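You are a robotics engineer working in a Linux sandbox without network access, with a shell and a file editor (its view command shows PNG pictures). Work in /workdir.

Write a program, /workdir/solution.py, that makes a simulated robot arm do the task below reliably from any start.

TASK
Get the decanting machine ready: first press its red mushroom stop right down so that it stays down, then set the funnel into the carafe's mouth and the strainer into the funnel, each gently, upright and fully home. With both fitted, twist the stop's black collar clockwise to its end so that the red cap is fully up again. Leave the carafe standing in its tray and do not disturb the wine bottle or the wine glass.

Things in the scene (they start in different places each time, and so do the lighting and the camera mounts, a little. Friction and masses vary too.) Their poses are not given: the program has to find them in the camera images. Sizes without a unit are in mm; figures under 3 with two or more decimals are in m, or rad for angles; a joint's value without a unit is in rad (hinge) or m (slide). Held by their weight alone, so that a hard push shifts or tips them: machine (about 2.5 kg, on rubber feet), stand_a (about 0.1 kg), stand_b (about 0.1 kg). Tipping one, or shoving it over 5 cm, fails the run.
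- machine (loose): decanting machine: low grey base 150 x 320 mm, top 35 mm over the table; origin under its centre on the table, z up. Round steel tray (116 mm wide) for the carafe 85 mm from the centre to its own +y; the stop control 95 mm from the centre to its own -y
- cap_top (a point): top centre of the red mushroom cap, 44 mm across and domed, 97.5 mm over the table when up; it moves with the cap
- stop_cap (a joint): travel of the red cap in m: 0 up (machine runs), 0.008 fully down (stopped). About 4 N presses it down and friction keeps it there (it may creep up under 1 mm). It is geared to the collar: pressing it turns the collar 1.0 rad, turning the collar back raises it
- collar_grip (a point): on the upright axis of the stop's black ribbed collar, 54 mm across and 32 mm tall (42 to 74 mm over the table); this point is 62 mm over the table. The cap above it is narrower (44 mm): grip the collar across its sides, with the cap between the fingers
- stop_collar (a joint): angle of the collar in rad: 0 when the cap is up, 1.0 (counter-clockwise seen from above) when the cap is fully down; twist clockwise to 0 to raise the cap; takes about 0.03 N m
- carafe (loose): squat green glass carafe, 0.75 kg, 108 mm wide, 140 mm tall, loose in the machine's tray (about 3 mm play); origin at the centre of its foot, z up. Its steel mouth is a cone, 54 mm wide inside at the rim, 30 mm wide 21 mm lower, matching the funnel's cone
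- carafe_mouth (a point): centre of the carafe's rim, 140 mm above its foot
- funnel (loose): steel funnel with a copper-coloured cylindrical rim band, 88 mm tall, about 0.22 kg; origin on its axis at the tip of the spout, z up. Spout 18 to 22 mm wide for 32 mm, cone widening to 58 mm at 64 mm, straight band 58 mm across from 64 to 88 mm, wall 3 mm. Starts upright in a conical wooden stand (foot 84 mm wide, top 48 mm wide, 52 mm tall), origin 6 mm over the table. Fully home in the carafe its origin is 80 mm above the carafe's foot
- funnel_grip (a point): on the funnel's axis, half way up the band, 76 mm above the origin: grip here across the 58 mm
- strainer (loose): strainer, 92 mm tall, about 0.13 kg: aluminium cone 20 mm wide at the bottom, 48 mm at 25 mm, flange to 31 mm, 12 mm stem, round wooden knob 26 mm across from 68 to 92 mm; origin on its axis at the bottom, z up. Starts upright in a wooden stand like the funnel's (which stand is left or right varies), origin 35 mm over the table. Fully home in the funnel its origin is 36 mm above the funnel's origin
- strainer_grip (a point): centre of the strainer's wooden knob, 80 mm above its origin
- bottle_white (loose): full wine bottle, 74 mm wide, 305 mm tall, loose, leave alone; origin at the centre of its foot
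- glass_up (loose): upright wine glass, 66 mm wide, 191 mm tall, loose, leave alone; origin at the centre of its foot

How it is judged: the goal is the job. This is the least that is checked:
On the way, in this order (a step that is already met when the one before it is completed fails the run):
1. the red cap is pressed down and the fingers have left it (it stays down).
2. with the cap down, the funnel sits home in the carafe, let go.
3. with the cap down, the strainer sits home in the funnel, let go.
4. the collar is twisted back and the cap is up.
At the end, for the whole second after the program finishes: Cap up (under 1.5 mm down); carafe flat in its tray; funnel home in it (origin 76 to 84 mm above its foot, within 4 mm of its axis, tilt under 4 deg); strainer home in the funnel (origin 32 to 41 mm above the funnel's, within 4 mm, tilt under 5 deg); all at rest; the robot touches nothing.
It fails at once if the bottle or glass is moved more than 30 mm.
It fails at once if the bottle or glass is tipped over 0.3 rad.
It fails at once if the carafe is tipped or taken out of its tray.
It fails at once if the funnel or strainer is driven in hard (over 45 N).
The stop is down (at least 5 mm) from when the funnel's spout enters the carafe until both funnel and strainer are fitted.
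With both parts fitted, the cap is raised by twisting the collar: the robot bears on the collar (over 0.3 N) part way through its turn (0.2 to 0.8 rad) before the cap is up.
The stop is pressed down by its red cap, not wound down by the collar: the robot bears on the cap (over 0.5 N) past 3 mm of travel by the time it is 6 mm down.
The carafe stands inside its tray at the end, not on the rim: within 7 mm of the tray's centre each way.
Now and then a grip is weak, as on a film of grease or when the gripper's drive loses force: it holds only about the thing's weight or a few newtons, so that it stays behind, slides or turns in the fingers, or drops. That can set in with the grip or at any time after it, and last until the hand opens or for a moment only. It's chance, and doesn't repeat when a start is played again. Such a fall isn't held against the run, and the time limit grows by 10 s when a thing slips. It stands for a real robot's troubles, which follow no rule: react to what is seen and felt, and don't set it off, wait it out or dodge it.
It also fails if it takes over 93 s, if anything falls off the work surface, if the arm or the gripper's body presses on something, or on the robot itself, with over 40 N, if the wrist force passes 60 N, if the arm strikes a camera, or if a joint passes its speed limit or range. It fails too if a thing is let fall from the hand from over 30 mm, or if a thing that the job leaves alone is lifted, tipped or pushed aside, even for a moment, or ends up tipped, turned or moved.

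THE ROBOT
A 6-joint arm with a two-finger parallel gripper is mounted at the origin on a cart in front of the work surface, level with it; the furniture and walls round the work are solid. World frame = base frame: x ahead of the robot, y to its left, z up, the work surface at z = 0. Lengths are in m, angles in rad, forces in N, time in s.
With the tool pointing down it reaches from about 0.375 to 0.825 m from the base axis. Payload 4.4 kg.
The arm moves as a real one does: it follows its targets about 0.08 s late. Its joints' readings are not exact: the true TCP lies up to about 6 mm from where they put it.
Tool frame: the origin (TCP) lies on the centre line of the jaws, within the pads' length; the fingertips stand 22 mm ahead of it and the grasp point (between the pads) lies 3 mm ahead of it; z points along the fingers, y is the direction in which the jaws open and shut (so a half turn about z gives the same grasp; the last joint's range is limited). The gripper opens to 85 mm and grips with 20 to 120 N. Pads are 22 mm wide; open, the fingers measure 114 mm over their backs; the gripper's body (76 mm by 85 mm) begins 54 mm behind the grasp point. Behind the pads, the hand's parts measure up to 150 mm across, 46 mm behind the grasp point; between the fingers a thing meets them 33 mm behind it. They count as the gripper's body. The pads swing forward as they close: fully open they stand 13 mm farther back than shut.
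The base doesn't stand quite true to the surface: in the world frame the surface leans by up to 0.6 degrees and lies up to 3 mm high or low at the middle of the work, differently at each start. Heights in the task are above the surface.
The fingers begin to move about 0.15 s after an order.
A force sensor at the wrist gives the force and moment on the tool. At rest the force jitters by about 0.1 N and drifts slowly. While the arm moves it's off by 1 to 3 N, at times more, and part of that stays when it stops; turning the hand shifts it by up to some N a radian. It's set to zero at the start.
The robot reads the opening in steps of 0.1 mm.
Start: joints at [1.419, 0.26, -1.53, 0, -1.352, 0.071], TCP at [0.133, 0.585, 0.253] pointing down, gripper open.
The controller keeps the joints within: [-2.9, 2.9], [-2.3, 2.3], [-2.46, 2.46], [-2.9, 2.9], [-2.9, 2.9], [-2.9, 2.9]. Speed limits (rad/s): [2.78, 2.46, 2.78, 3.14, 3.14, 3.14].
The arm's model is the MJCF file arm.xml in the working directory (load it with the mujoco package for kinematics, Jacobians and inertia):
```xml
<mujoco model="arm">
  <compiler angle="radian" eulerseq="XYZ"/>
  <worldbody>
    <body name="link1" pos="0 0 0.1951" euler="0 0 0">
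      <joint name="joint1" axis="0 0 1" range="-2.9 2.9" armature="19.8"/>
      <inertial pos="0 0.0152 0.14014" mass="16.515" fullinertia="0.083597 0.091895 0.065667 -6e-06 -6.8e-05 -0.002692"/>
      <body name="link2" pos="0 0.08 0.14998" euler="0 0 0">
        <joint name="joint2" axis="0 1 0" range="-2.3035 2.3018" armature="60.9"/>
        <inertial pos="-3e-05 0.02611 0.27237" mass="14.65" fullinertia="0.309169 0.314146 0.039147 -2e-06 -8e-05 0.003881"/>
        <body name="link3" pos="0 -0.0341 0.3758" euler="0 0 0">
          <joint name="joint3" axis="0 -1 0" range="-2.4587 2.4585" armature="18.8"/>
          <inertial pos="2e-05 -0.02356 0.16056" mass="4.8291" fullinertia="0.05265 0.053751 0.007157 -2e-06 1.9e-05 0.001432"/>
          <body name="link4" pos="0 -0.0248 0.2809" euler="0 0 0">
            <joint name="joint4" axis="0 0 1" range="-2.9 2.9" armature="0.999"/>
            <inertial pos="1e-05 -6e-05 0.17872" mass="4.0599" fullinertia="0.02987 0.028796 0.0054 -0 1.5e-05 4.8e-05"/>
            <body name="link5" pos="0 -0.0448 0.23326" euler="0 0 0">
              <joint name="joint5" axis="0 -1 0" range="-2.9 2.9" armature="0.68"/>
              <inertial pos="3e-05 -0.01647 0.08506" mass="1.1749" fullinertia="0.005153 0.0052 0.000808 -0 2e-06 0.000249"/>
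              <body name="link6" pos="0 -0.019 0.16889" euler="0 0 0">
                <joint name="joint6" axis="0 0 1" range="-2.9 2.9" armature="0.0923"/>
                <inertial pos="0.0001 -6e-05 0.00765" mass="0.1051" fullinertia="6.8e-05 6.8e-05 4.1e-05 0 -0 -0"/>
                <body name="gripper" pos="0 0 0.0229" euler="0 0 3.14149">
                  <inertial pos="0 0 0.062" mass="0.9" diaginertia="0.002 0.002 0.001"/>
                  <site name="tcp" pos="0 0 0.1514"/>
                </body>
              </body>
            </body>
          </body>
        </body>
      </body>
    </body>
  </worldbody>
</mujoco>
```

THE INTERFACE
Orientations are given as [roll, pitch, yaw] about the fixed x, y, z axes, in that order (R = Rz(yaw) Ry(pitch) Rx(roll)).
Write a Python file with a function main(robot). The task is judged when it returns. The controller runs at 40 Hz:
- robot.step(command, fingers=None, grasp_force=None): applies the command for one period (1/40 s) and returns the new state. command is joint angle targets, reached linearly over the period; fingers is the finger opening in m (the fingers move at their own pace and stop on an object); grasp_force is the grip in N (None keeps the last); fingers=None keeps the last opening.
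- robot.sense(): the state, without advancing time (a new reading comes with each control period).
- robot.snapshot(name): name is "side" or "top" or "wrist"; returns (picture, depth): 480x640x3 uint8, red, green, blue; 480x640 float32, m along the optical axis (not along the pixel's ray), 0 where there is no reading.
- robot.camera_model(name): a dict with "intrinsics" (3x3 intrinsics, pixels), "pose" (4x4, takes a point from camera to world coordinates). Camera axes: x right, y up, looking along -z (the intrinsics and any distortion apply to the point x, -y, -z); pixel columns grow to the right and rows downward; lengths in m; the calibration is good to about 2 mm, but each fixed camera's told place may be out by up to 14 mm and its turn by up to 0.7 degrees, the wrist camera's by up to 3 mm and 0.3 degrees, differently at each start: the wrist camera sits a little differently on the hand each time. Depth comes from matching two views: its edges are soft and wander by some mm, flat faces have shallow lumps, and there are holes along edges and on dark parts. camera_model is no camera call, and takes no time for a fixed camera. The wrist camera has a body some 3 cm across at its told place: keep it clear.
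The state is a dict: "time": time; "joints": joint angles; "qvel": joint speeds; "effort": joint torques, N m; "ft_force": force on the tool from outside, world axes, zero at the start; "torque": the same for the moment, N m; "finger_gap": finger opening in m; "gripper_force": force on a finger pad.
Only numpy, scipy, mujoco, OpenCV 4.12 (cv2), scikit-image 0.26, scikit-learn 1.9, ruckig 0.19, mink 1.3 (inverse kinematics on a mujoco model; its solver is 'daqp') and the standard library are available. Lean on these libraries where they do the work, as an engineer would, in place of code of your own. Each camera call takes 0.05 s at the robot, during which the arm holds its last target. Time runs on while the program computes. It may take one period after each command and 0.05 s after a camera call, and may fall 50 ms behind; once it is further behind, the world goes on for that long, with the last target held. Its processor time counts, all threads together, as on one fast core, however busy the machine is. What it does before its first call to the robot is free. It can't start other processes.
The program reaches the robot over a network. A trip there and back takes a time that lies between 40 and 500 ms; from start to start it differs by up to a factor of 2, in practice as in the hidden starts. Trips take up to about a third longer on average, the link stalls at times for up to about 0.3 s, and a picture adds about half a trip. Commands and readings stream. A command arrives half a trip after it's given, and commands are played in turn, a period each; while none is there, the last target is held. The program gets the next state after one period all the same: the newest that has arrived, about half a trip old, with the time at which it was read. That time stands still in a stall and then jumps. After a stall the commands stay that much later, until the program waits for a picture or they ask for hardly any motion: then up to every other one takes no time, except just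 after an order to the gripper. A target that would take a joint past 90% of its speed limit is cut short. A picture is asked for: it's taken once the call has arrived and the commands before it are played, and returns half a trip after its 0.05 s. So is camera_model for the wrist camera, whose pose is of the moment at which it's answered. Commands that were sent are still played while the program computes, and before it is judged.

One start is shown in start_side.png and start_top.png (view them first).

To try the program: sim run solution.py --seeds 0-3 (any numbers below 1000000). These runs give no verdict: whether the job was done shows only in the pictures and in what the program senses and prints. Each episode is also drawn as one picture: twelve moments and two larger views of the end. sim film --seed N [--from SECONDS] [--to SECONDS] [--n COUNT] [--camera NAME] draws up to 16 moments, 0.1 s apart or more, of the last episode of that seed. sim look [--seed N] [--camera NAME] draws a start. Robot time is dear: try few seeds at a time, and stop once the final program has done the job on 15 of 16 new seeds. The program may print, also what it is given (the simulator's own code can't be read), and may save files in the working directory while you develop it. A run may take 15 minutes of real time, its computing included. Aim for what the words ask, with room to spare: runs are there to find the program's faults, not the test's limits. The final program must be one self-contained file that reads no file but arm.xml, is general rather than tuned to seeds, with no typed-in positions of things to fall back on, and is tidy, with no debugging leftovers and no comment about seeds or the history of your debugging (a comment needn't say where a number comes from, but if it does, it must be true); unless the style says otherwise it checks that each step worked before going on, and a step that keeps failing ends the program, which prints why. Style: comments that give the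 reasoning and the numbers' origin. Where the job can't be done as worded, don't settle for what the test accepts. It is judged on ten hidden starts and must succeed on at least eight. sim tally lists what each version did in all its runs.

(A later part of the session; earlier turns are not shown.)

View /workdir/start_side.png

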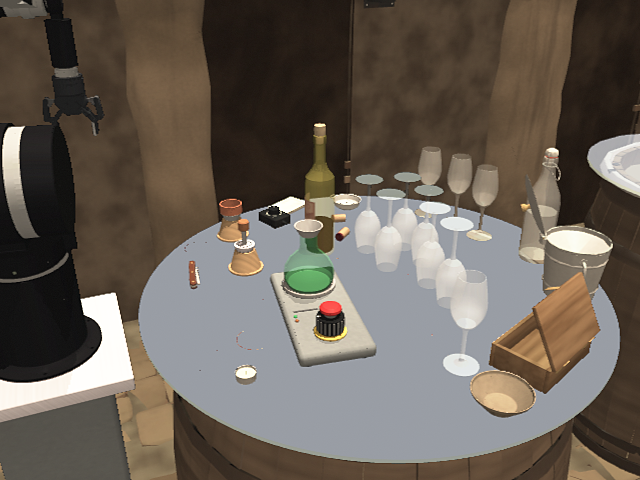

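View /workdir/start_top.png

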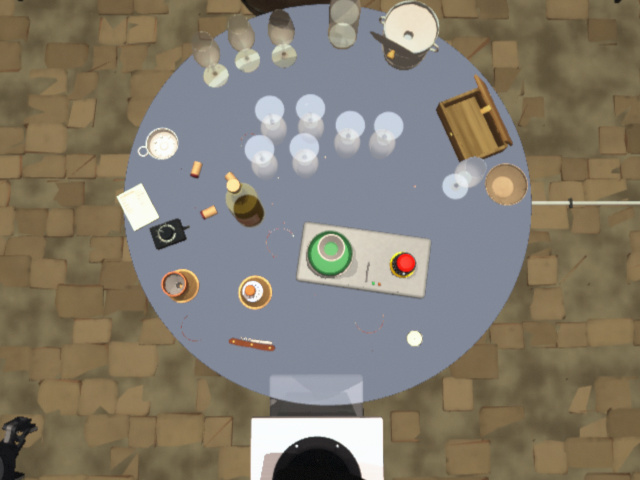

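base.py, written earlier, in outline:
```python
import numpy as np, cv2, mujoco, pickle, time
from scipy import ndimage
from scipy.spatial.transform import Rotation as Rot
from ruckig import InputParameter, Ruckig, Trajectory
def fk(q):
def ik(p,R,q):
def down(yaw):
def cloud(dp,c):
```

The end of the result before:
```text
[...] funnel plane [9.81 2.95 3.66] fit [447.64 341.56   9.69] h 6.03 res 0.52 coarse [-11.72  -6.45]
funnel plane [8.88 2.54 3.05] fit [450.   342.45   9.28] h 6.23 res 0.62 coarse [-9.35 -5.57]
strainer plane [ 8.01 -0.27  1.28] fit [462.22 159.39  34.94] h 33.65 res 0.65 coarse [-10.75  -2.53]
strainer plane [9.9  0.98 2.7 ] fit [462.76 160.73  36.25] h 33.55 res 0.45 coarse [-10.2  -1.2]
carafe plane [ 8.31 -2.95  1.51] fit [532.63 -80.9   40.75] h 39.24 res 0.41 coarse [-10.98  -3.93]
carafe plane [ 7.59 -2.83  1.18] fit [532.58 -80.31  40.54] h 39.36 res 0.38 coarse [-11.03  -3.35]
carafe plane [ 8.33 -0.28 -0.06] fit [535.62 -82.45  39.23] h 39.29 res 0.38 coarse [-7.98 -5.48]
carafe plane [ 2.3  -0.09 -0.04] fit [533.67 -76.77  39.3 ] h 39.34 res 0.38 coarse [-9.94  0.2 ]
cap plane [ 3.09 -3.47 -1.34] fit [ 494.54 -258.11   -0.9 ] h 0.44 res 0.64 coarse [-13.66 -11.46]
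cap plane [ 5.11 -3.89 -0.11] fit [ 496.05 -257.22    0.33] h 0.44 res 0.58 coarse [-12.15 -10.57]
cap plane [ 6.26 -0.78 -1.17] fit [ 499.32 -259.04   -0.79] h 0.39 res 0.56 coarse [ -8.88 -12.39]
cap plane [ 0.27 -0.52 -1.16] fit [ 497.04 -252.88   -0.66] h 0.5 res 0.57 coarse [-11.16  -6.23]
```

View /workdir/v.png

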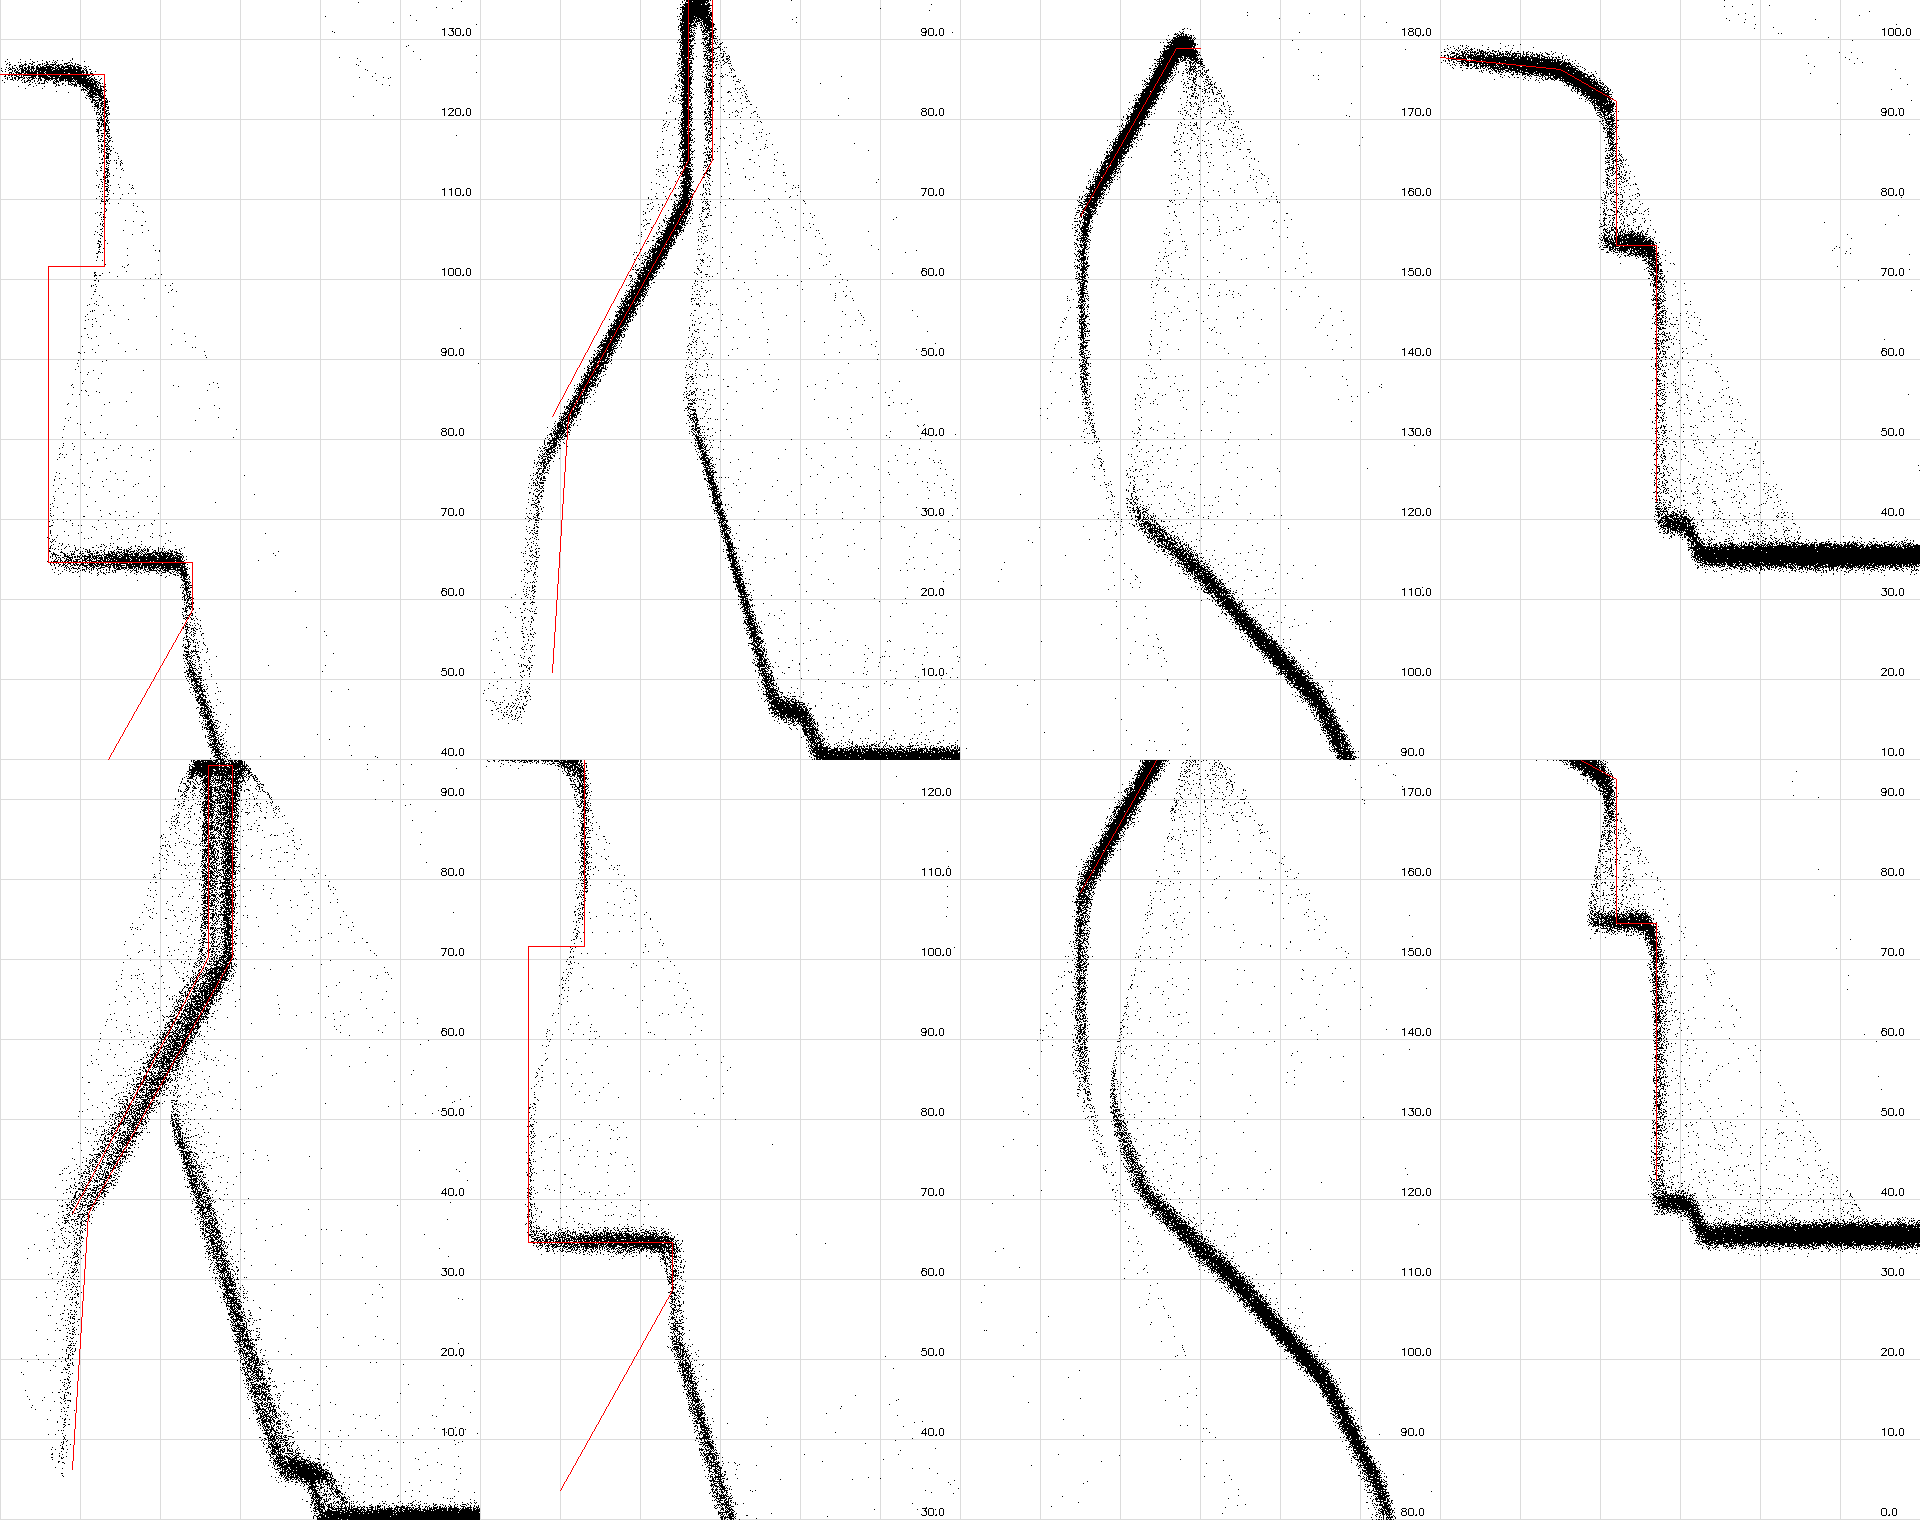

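```bash
cd /workdir; cat > fit.py <<'E'
from scipy.optimize import least_squares
PROF=dict(
 funnel=[(9,0),(11,32),(29,64),(29,88),(26,88),(26,64),(8,32),(6,0)],
 strainer=[(0,0),(10,0),(24,25),(24,31),(6,31),(6,68),(11,68),(13,72),(13,88),(10.5,92),(0,92)],
 carafe=[(30,137),(30,140),(27,140),(15,119),(15,100)],
 cap=[(27,42),(27,74),(20,74),(21,92),(15,96),(0,97.5)])
Z0=dict(funnel=6,strainer=34,carafe=39,cap=0)
def sd(p,eye,prof,o,a):
    P=np.array(prof,float)/1000;A=P[:-1];B=np.diff(P,axis=0);N=np.c_[B[:,1],-B[:,0]]/np.linalg.norm(B,axis=1)[:,None]
    d=p-o;z=d@a;u=d-z[:,None]*a;r=np.linalg.norm(u,axis=1)+1e-9;v=eye-p;v/=np.linalg.norm(v,axis=1)[:,None]
    facing=np.c_[(v*u).sum(1)/r,v@a]@N.T>-.05
    d=np.c_[r,z][:,None]-A;t=np.clip((d*B).sum(-1)/(B*B).sum(-1),0,1);e=d-t[...,None]*B
    dd=np.linalg.norm(e,axis=-1)+.02*~facing;k=dd.argmin(1);i=np.arange(len(p))
    return dd[i,k]*np.sign((e[i,k]*N[k]).sum(1))
def locate(n,rgb,dp,m,q,xy,z0=None):
    X=cloud(dp,m);T=fk(q);p=X[(dp>0)&((X-T[:3,3])@T[:3,2]>.02)]
    z0=Z0[n]/1000 if z0 is None else z0
    top=z0+max(z for r,z in PROF[n])/1000
    p=p[(np.linalg.norm(p[:,:2]-xy,axis=1)<.07)]
    xy=p[abs(p[:,2]-top)<.012][:,:2].mean(0)
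    s=p[(p[:,2]>top-(.03 if n=='carafe' else .07))&(np.linalg.norm(p[:,:2]-xy,axis=1)<.036)];s=s[::len(s)//1500+1]
    x=np.r_[xy,z0]
    for fs in (.003,.0007):
        r=least_squares(lambda x:sd(s,m['pose'][:3,3],PROF[n],x,np.array([0,0,1.])),x,loss='cauchy',f_scale=fs,xtol=1e-5,ftol=1e-4);x=r.x
    return x,np.median(abs(r.fun))
E
cat base.py fit.py > probe2.py; sed -n '/^class Arm/,/^def main/p' probe1.py | head -n -1 >> probe2.py; cat >> probe2.py <<'E'
def main(robot):
    np.set_printoptions(precision=4,suppress=True)
    a=Arm(robot);top=(*robot.snapshot('top'),robot.camera_model('top'));c=coarse(*top);views=[];marks=[]
    def mark(n):marks.append((n,len(a.log)))
    def look(n,tag=None,z0=None):
        a.wait(.3);rgb,d=robot.snapshot('wrist');m=robot.camera_model('wrist');q=robot.sense()['joints']
        views.append((tag or n,rgb,d,m,q))
        if n:
            x,r=locate(n,rgb,d,m,q,c[n],z0);print(tag or n,x,r);return x
    def guard(z,F,v=.005):
        a.wait(.3);f0=a.s['ft_force'].copy()
        while a.x[2]>z and (a.s['ft_force']-f0)[2]<F:a.send(a.x-[0,0,v*DT,0])
        a.wait(.3);print('guard',a.x,a.s['ft_force']-f0)
    a.move([*c['cap'],.27,.8]);a.move([*c['cap'],.15,.8]);p1=look('cap');a.move([*c['cap'],.15,-.8]);p2=look('cap')
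    R=lambda t:np.array([[np.cos(t),-np.sin(t)],[np.sin(t),np.cos(t)]])
    e=np.r_[np.linalg.solve(R(.8)-R(-.8),(p1-p2)[:2]),0];print('e',e)
    cap=p2-np.r_[R(-.8)@e[:2],0];a.f=0;a.g=40
    a.move([*cap[:2],.15,0]);a.wait(.5);a.move([*cap[:2],cap[2]+.0975+.022+.006,0]);mark('press');guard(cap[2]+.1,14);print('cap',cap[2]+.0975+.022)
    mark('up');a.move([*cap[:2],.15,0]);a.f=.085;a.wait(.8);look('cap','capdown')
    a.move([*cap[:2],.24,0]);a.move([*c['carafe'],.24,0]);car=look('carafe')-e
    for n,h,home,clear in (('funnel',.066+.0175,.080,.14),('strainer',.081,.116,.168)):
        a.move([*a.x[:2],.28,0]);a.move([*c[n],.28,0]);a.move([*c[n],Z0[n]/1000+.15,0]);p=look(n)-e
        a.move([*p[:2],a.x[2],0]);a.move([*p[:2],p[2]+h,0],.1);a.wait(.3);mark('grip');a.f=0;a.wait(1.2);look(None,n+'held');print(a.s)
        mark('lift');a.move(a.x+[0,0,.015,0],.05);look(None,n+'lifted');z=car[2]+clear+.015+h
        mark('carry');a.move([*p[:2],z,0]);a.move([*car[:2],z,0]);look(None,n+'over');mark('in')
        a.move([*car[:2],car[2]+home+h+.006,0],.05);guard(car[2]+home+h-.006,5);print('home',car[2]+home+h)
        mark('open');a.f=.085;a.wait(.8);a.move(a.x+[0,0,.06,0],.1);look(None,n+'home')
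    a.move([*cap[:2],a.x[2],0]);a.move([*cap[:2],.15,.5]);a.move([*cap[:2],cap[2]+.076,.5],.1);a.wait(.3);a.g=20;mark('cgrip');a.f=0;a.wait(1.2);mark('twist')
    t0=a.s['torque'][2]
    while a.x[3]>-.65 and abs(a.s['torque'][2]-t0)<.3:a.send(a.x-[0,0,0,.4*DT])
    a.wait(.3);print('tw',a.x);mark('open');a.f=.085;a.wait(.8);a.move([*cap[:2],.15,0]);look('cap','capup')
    pickle.dump(dict(top=top,views=views,log=np.array(a.log),c=c,marks=marks,e=e),open('data/p2_%d.pkl'%int(time.time()*1000%1e9),'wb'))
E
sim run probe2.py --seeds 2; python -c "import matplotlib"
```

```text
seed 2: ran (60.81 s, 1.36 s of it while the program computed)
  peaks (forces smoothed over 0.04 s; joint_speed as a share of its limit): {'wrist_N': 21.98, 'joint_speed': 0.48}
  printed:
    cap [ 0.4978 -0.2583 -0.0007] 0.0006653694018469646
    cap [ 0.4959 -0.2548 -0.0006] 0.0006584228915176258
    e [-0.0024 -0.0013  0.    ]
    guard [ 0.4986 -0.2557  0.1115  0.    ] [-1.6174  1.372  20.05  ]
    cap 0.1189093168521137
    capdown [ 0.4967 -0.2573 -0.0087] 0.0008860302024588119
    carafe [ 0.5325 -0.0804  0.0394] 0.0003625301882897923
    funnel [0.4469 0.3424 0.0085] 0.0005146502611055086
    {'time': 23.5667, 'joints': array([ 0.7285,  0.3341, -1.7781,  0.    , -1.0295,  0.7286]), 'qvel': array([ 0.002 ,  0.0002, -0.0001,  0.0023, -0.001 , -0.0014]), 'effort': array([ 20.8433, -89.4099,  31.4051,  -7.0248,   5.7273,   0.7107]), 'ft_force': array([-0.3527, -1.044 , -2.4908]), 'torque': array([ 0.0004,  0.0015, -0.0085]), 'gripper_force': 42.88329902890837, 'finger_gap': 0.056549999999999996}
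    guard [ 0.5349 -0.0791  0.202   0.    ] [-3.8624 -2.4112 11.3592]
    home 0.20286097396210193
    strainer [0.4626 0.1602 0.0352] 0.0004285904788586686
    {'time': 40.0833, 'joints': array([ 0.4211,  0.1226, -1.9761,  0.0003, -1.0436,  0.4212]), 'qvel': array([ 0.0012, -0.001 ,  0.0012, -0.0022, -0.0017,  0.002 ]), 'effort': array([ 21.1289, -73.0063,  50.568 ,  -4.1222,   5.6134,   0.563 ]), 'ft_force': array([-0.6419,  0.9894,  2.7761]), 'torque': array([0.288 , 0.0117, 0.0054]), 'gripper_force': 38.98495705892856, 'finger_gap': 0.024599999999999997}
    guard [ 0.5349 -0.0791  0.2362  0.    ] [-3.0756 -4.5927 12.4773]
    home 0.23636097396210193
    tw [ 0.4986 -0.2557  0.0754 -0.57  ]
    capup [ 0.4963 -0.2573 -0.0002] 0.0006405244701296056
seed 2 drawn, picture: /workdir/pics/film_12_2.png
1 run
Traceback (most recent call last):
  File "<string>", line 1, in <module>
    import matplotlib
ModuleNotFoundError: No module named 'matplotlib'
```

View /workdir/pics/film_12_2.png

```bash
cd /workdir; cat > plot.py <<'E'
import numpy as np,cv2
def plot(t,series,w=1900,h=200,marks=()):
    out=[]
    for name,Y in series:
        Y=np.atleast_2d(Y.T).T;im=np.full((h,w,3),255,np.uint8);lo,hi=Y.min(),Y.max()+1e-9
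        X=lambda t_:(60+(t_-t[0])/(t[-1]-t[0])*(w-70))
        for v in np.linspace(lo,hi,6):
            y=int(h-10-(v-lo)/(hi-lo)*(h-20));cv2.line(im,(60,y),(w,y),(225,225,225));cv2.putText(im,'%.4g'%v,(0,y+3),0,.38,(0,0,0))
        for g in np.arange(np.ceil(t[0]),t[-1],1 if t[-1]-t[0]<25 else 5):cv2.line(im,(int(X(g)),0),(int(X(g)),h),(235,235,235));cv2.putText(im,'%g'%g,(int(X(g)),h-1),0,.35,(0,0,0))
        for n,tm in marks:cv2.line(im,(int(X(tm)),0),(int(X(tm)),h),(200,150,200));cv2.putText(im,n,(int(X(tm)),24),0,.4,(120,0,120))
        for j in range(Y.shape[1]):cv2.polylines(im,[np.c_[X(t),h-10-(Y[:,j]-lo)/(hi-lo)*(h-20)].astype(np.int32)],False,[(0,0,255),(0,160,0),(255,0,0)][j])
        cv2.putText(im,name,(70,12),0,.5,(0,0,0));out.append(im)
    return np.vstack(out)
E
cat > v4.py <<'E'
from base import *
from plot import plot
import glob
o=pickle.load(open(sorted(glob.glob('data/p2_*'))[-1],'rb'));L=o['log']
mk=[(n,L[i,0]) for n,i in o['marks']]
cv2.imwrite('v.png',plot(L[:,0],[('z',L[:,[3,7]]),('F',np.clip(L[:,8:11],-6,8)),('M',L[:,11:14]),('Mz',L[:,13]),('gap',L[:,14]),('gf',L[:,15])],h=240,marks=mk))
ims=[v[1][...,::-1] for v in o['views'] if v[0][-4:] in('held','fted','over','home')]
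cv2.imwrite('v2.png',np.vstack([np.hstack(ims[1:4]),np.hstack(ims[5:8])]))
np.set_printoptions(precision=2,suppress=True,linewidth=150)
i=o['marks'][0][1];j=o['marks'][1][1]
print(np.c_[L[:,0],L[:,3]*1e3,L[:,7]*1e3,L[:,8:11]][i+30:j:3])
E
python v4.py
```

View /workdir/v.png

View /workdir/v2.png

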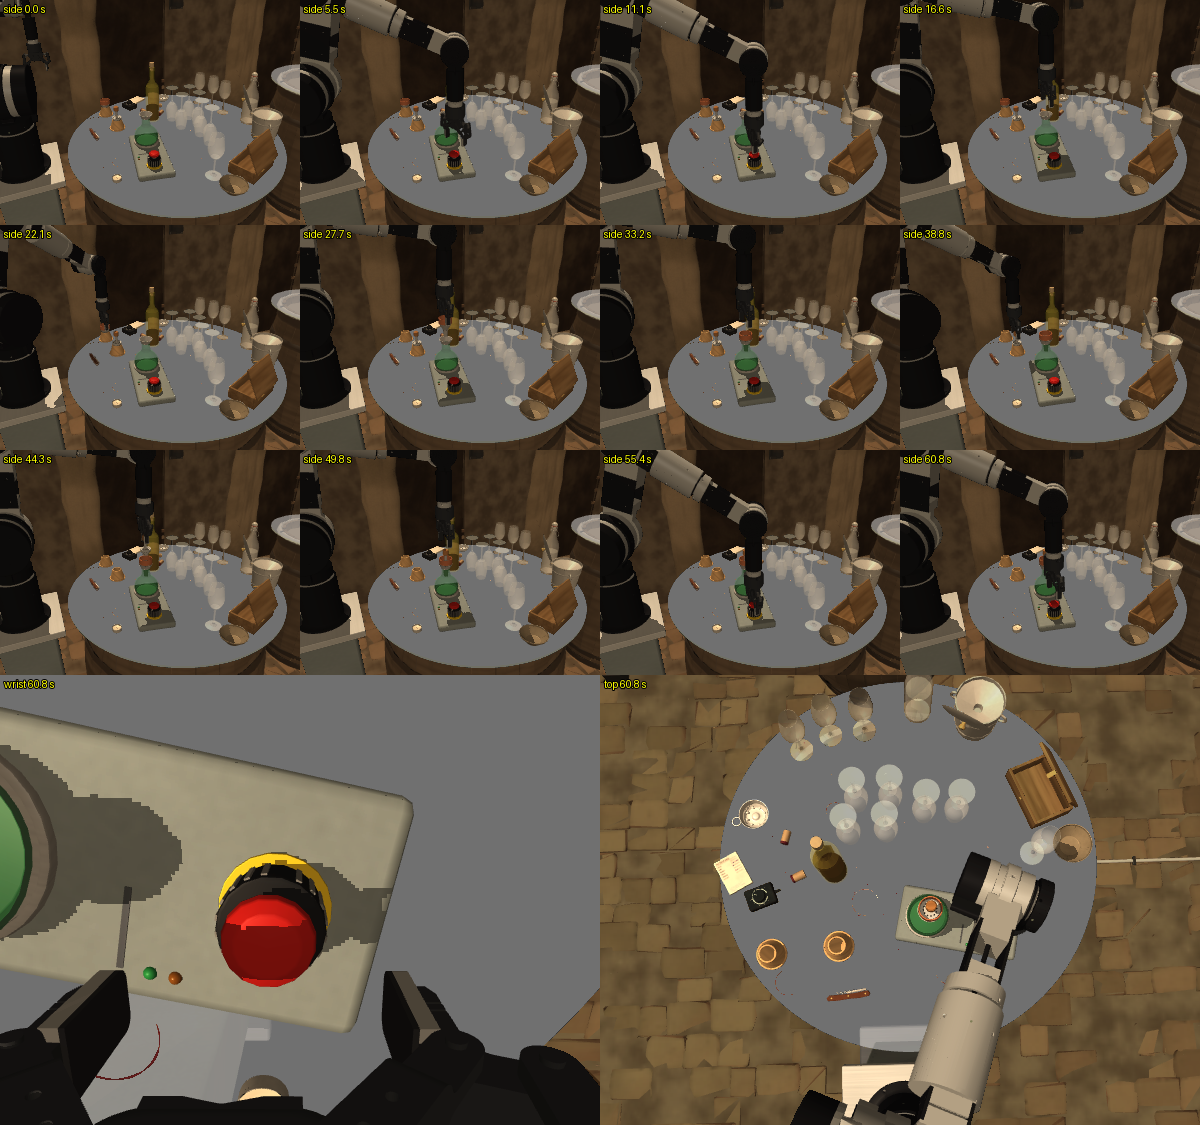

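```text
[[  9.85 122.41 122.94  -0.35  -0.32   0.03]
 [  9.93 122.03 122.91  -0.49  -0.5   -0.22]
 [ 10.   121.66 122.93  -0.44  -0.36   0.01]
 [ 10.07 121.28 122.91  -0.36  -0.49  -0.29]
 [ 10.15 120.91 122.92  -0.28  -0.49  -0.44]
 [ 10.22 120.53 122.93  -0.15  -0.52  -0.35]
 [ 10.3  120.16 122.92  -0.08  -0.58  -0.47]
 [ 10.38 119.78 122.91  -0.47  -0.39  -0.19]
 [ 10.45 119.41 122.61  -0.26  -0.42  -0.29]
 [ 10.53 119.03 121.85  -0.39  -0.32  -0.43]
 [ 10.6  118.66 120.81  -0.46  -0.5   -0.14]
 [ 10.68 118.28 119.9    1.23  -0.05   3.47]
 [ 10.75 117.91 119.27   1.26  -0.25   3.12]
 [ 10.82 117.53 118.92   0.47  -0.26   3.26]
 [ 10.9  117.16 118.74  -0.56   0.13   3.38]
 [ 10.97 116.78 118.57  -1.58   0.45   3.44]
 [ 11.05 116.41 118.4   -2.06   0.41   3.41]
 [ 11.12 116.03 117.77   0.18  -0.33   4.12]
 [ 11.2  115.66 116.97   2.29  -1.05   4.12]
 [ 11.28 115.28 116.29   1.87  -1.05   4.3 ]
 [ 11.35 114.91 115.77   2.03  -1.67   3.82]
 [ 11.43 114.53 115.31   1.88  -1.52   3.99]
 [ 11.5  114.16 114.89   1.87  -1.91   3.78]
 [ 11.57 113.78 114.47   2.03  -1.44   3.65]
 [ 11.65 113.41 114.06   1.9   -1.41   3.74]
 [ 11.72 113.03 113.68   2.2   -1.3    3.96]
 [ 11.8  112.66 113.28   2.13  -0.98   3.97]
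 [ 11.88 112.28 112.92   2.46  -1.09   4.02]
 [ 11.95 111.91 112.55   2.39  -1.07   8.7 ]
 [ 12.03 111.53 112.42   0.98  -0.36  16.79]
 [ 12.1  111.53 112.35  -0.55   0.27  20.71]
 [ 12.18 111.53 112.34  -1.27   0.72  22.  ]
 [ 12.25 111.53 112.33  -1.36   0.65  22.11]]
```

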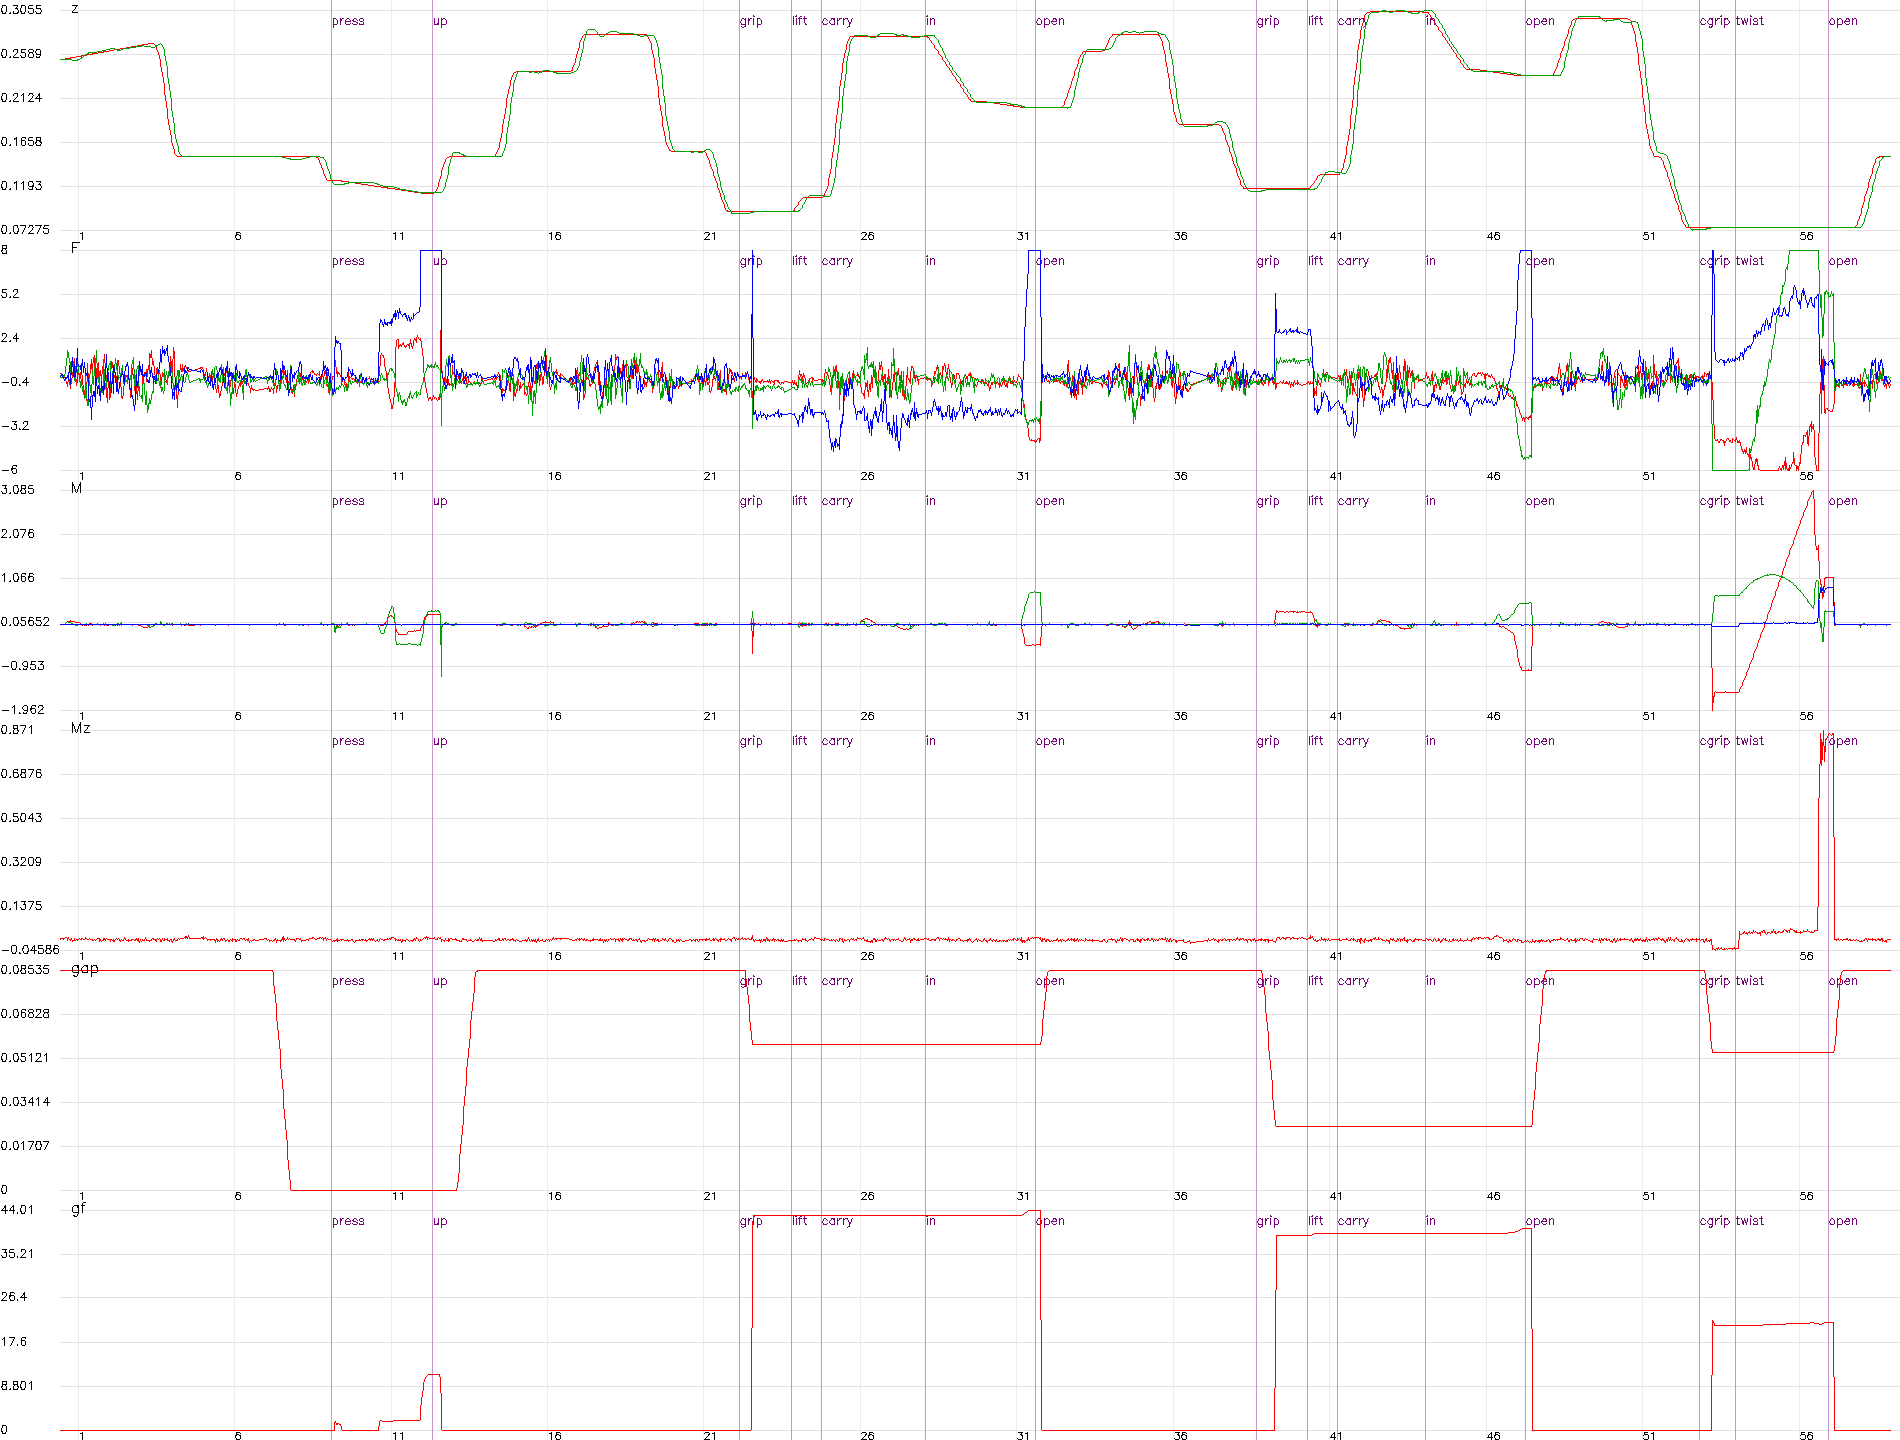

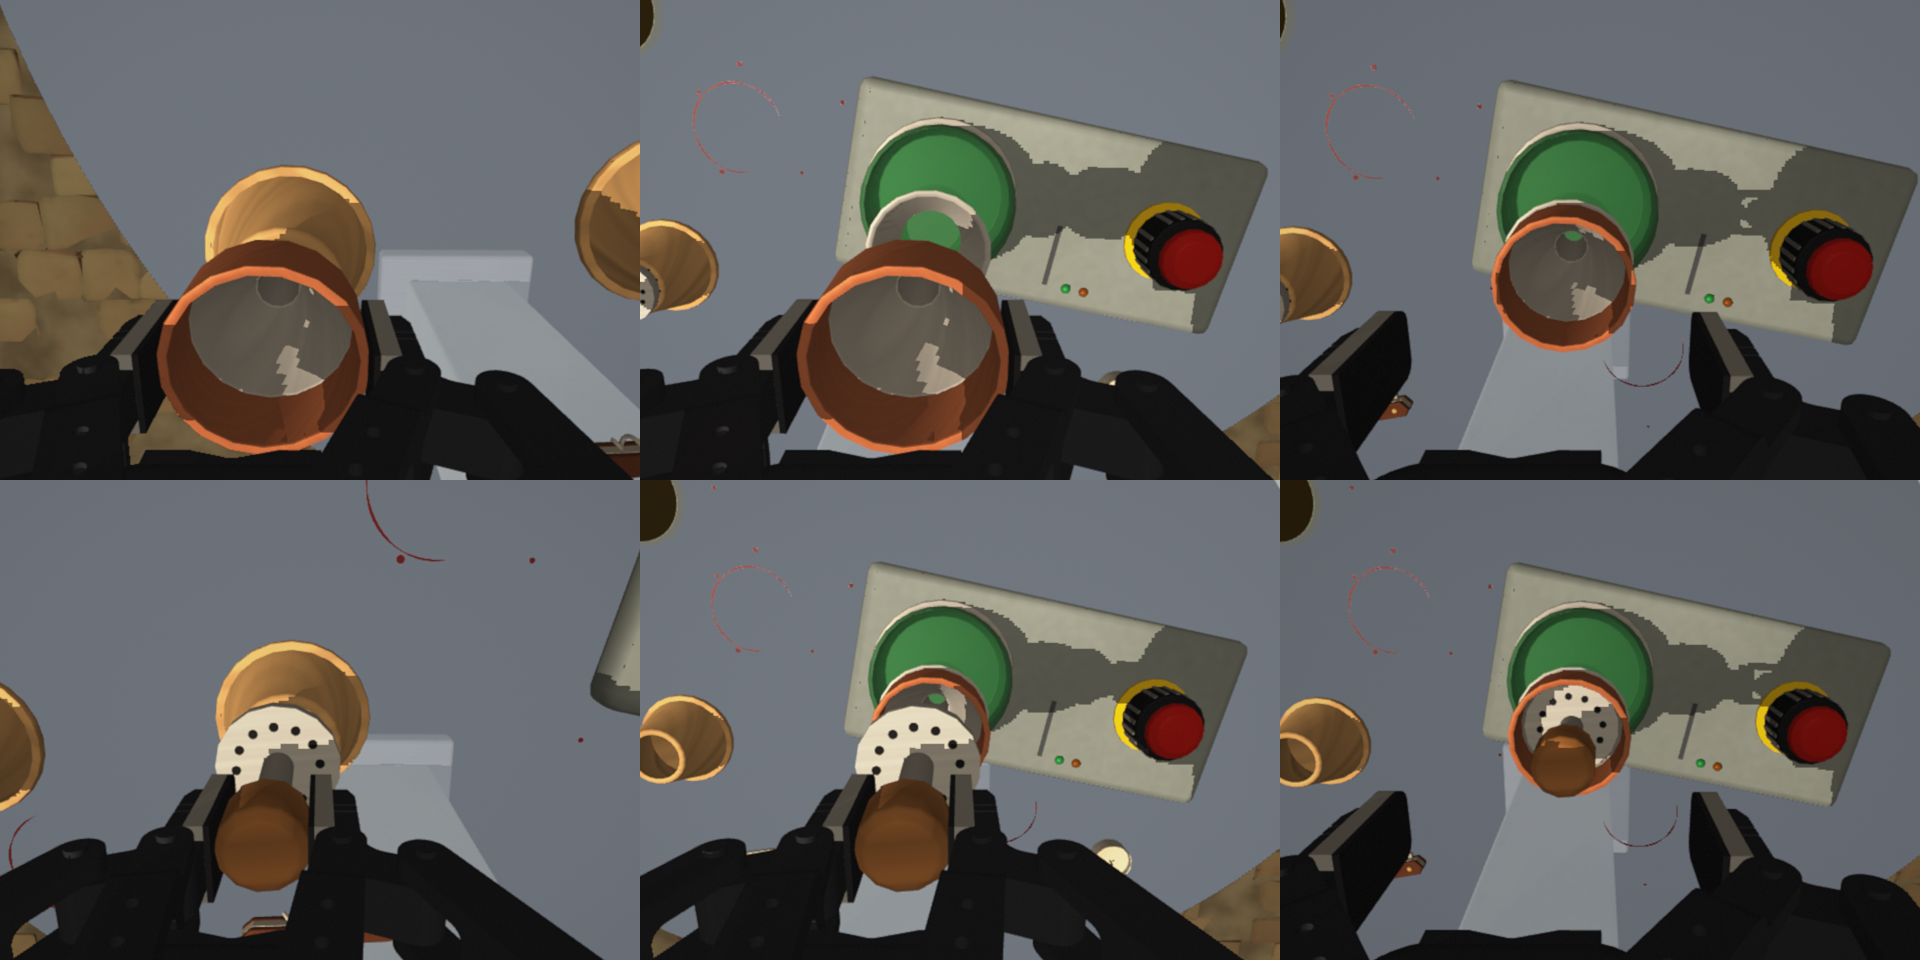

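```bash
cd /workdir; cat > v5.py <<'E'
from base import *
exec(open('fit.py').read())
from plot import plot
import glob
np.set_printoptions(precision=2,suppress=True,linewidth=150)
o=pickle.load(open(sorted(glob.glob('data/p2_*'))[-1],'rb'));L=o['log']
mk=[(n,L[i,0]) for n,i in o['marks']]
best=min(np.arange(0,.4,.005),key=lambda d:np.abs(np.interp(L[:,0]-d,L[:,0],L[:,3])-L[:,7]).mean());print('lag',best)
k=6
E=np.clip((L[k:,5:8]-L[:-k,1:4])*1e3,-6,6)
cv2.imwrite('v.png',np.vstack([plot(L[k:,0][s],[('cmd',L[k:,1:4][s]),('err',E[s])],h=240,marks=mk) for s in (slice(0,750),slice(750,1500),slice(1500,None))]))
for n,rgb,dp,m,q in o['views']:
    T=fk(q);Ti=np.linalg.inv(T);X=cloud(dp,m)@Ti[:3,:3].T+Ti[:3,3]-o['e']*[1,-1,1];eye=(Ti@m['pose'])[:3,3]
    dark=(rgb.max(-1)<90)&(dp>0)&(X[...,2]<.03)&(np.ptp(rgb,axis=-1)<15)&(abs(X[...,0])<.013)
    print(n,'tip',np.percentile(X[dark][:,2],99.7)*1e3)
    if n[-4:] in('held','fted','over'):
        part='funnel' if n[0]=='f' else 'strainer';h=.083
        p=X[(dp>0)&(np.hypot(X[...,0],X[...,1])<.036)&(X[...,2]<h-.025)&(X[...,2]>-.02)&(rgb.max(-1)>45)];p=p[::len(p)//1500+1]
        x=np.array([0,0,0,0,0.]);t=time.time()
        def pose(x):
            a=np.array([x[3]*20,x[4]*20,-1]);a/=np.linalg.norm(a);return x[:3]-a*h,a
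        for fs in (.003,.0007):
            r=least_squares(lambda x:sd(p,eye,PROF[part],*pose(x)),x,loss='cauchy',f_scale=fs,xtol=1e-5,ftol=1e-4);x=r.x
        print('   ',x[:3]*1e3,np.degrees(x[3:]*20),'origin',pose(x)[0]*1e3,np.median(abs(r.fun))*1e3,(abs(r.fun)<.0015).mean(),time.time()-t)
E
python v5.py
```

View /workdir/v.png

```text
lag 0.16
cap tip 15.917052306770703
cap tip 19.313445935837116
capdown tip 18.181476295511285
carafe tip 18.00347560711543
funnel tip 16.833471658301033
funnelheld tip 23.352145951239162
    [ 0.14 -0.38 -0.29] [-0.53  0.65] origin [ 0.91 -1.32 82.7 ] 0.43738927053032717 0.8097863542384562 0.06907415390014648
funnellifted tip 22.754642218182354
    [ 0.23 -0.37 -0.24] [-0.66  0.52] origin [ 1.19 -1.13 82.75] 0.386926726317048 0.8686382393397524 0.06907796859741211
funnelover tip 19.62418158345439
    [ 0.16 -0.39 -0.32] [-0.36  0.58] origin [ 0.68 -1.23 82.67] 0.36499252348543143 0.8999309868875086 0.05706453323364258
funnelhome tip 15.28605225936207
strainer tip 17.566411348483246
strainerheld tip 26.372244929594768
    [ 0.71 -0.46 -2.35] [-0.17  0.59] origin [ 0.96 -1.32 80.64] 0.44397905311264335 0.8319327731092437 0.10167860984802246
strainerlifted tip 26.468629429598394
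    [ 0.66 -0.56 -2.38] [-0.32  0.62] origin [ 1.12 -1.46 80.61] 0.44094783140842875 0.8309859154929577 0.09946537017822266
strainerover tip 25.385288175874837
    [ 0.61 -0.43 -2.33] [-0.32  0.57] origin [ 1.07 -1.26 80.67] 0.4645699980087761 0.8231098430813124 0.09973025321960449
strainerhome tip 16.1597030172908
capup tip 18.107962165661032
```

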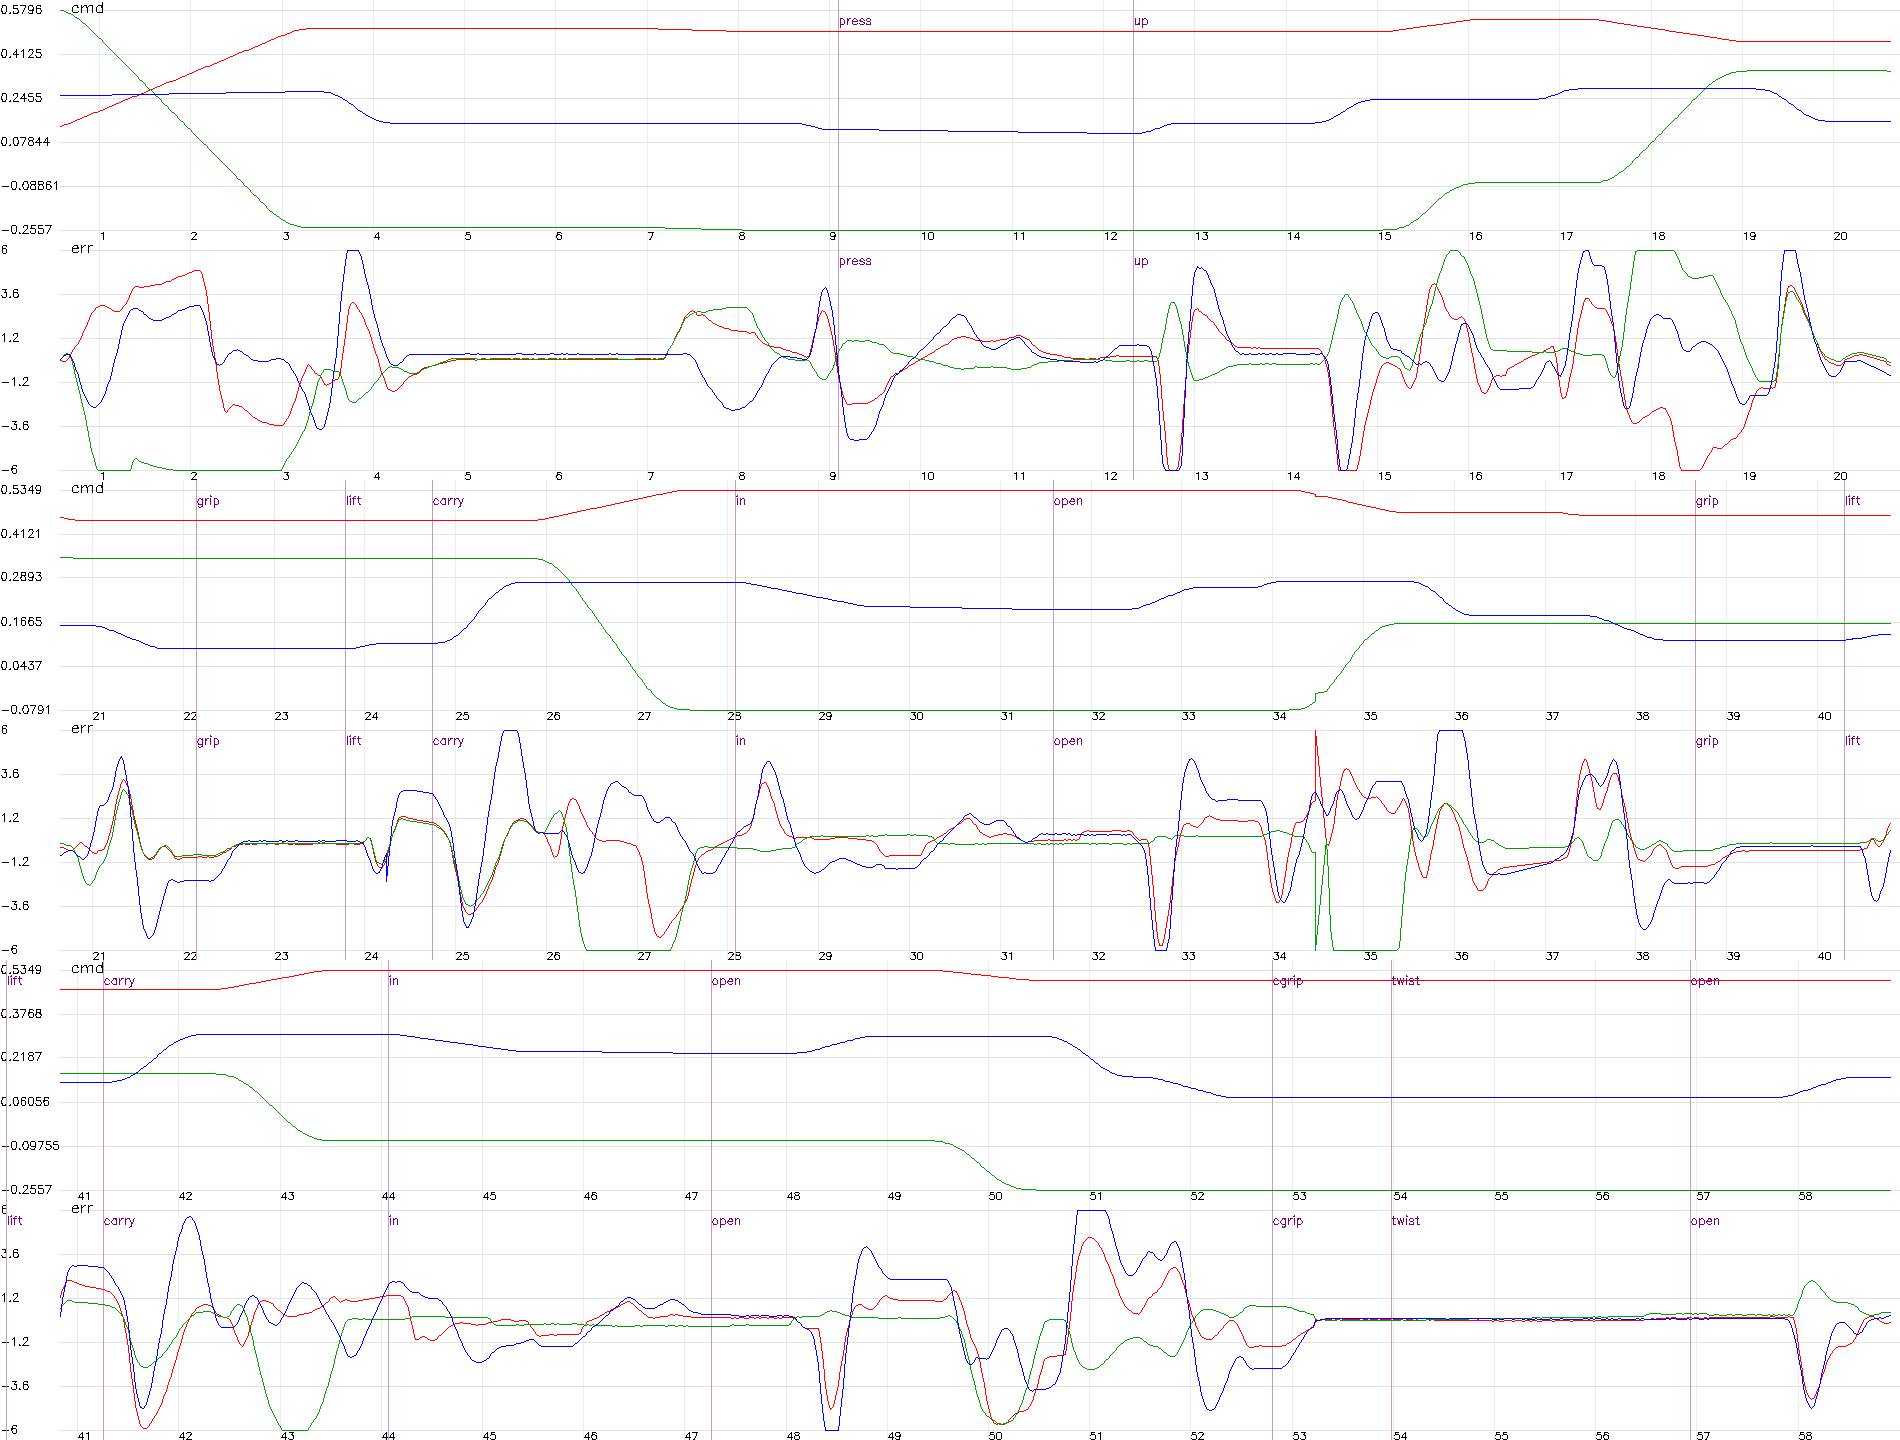

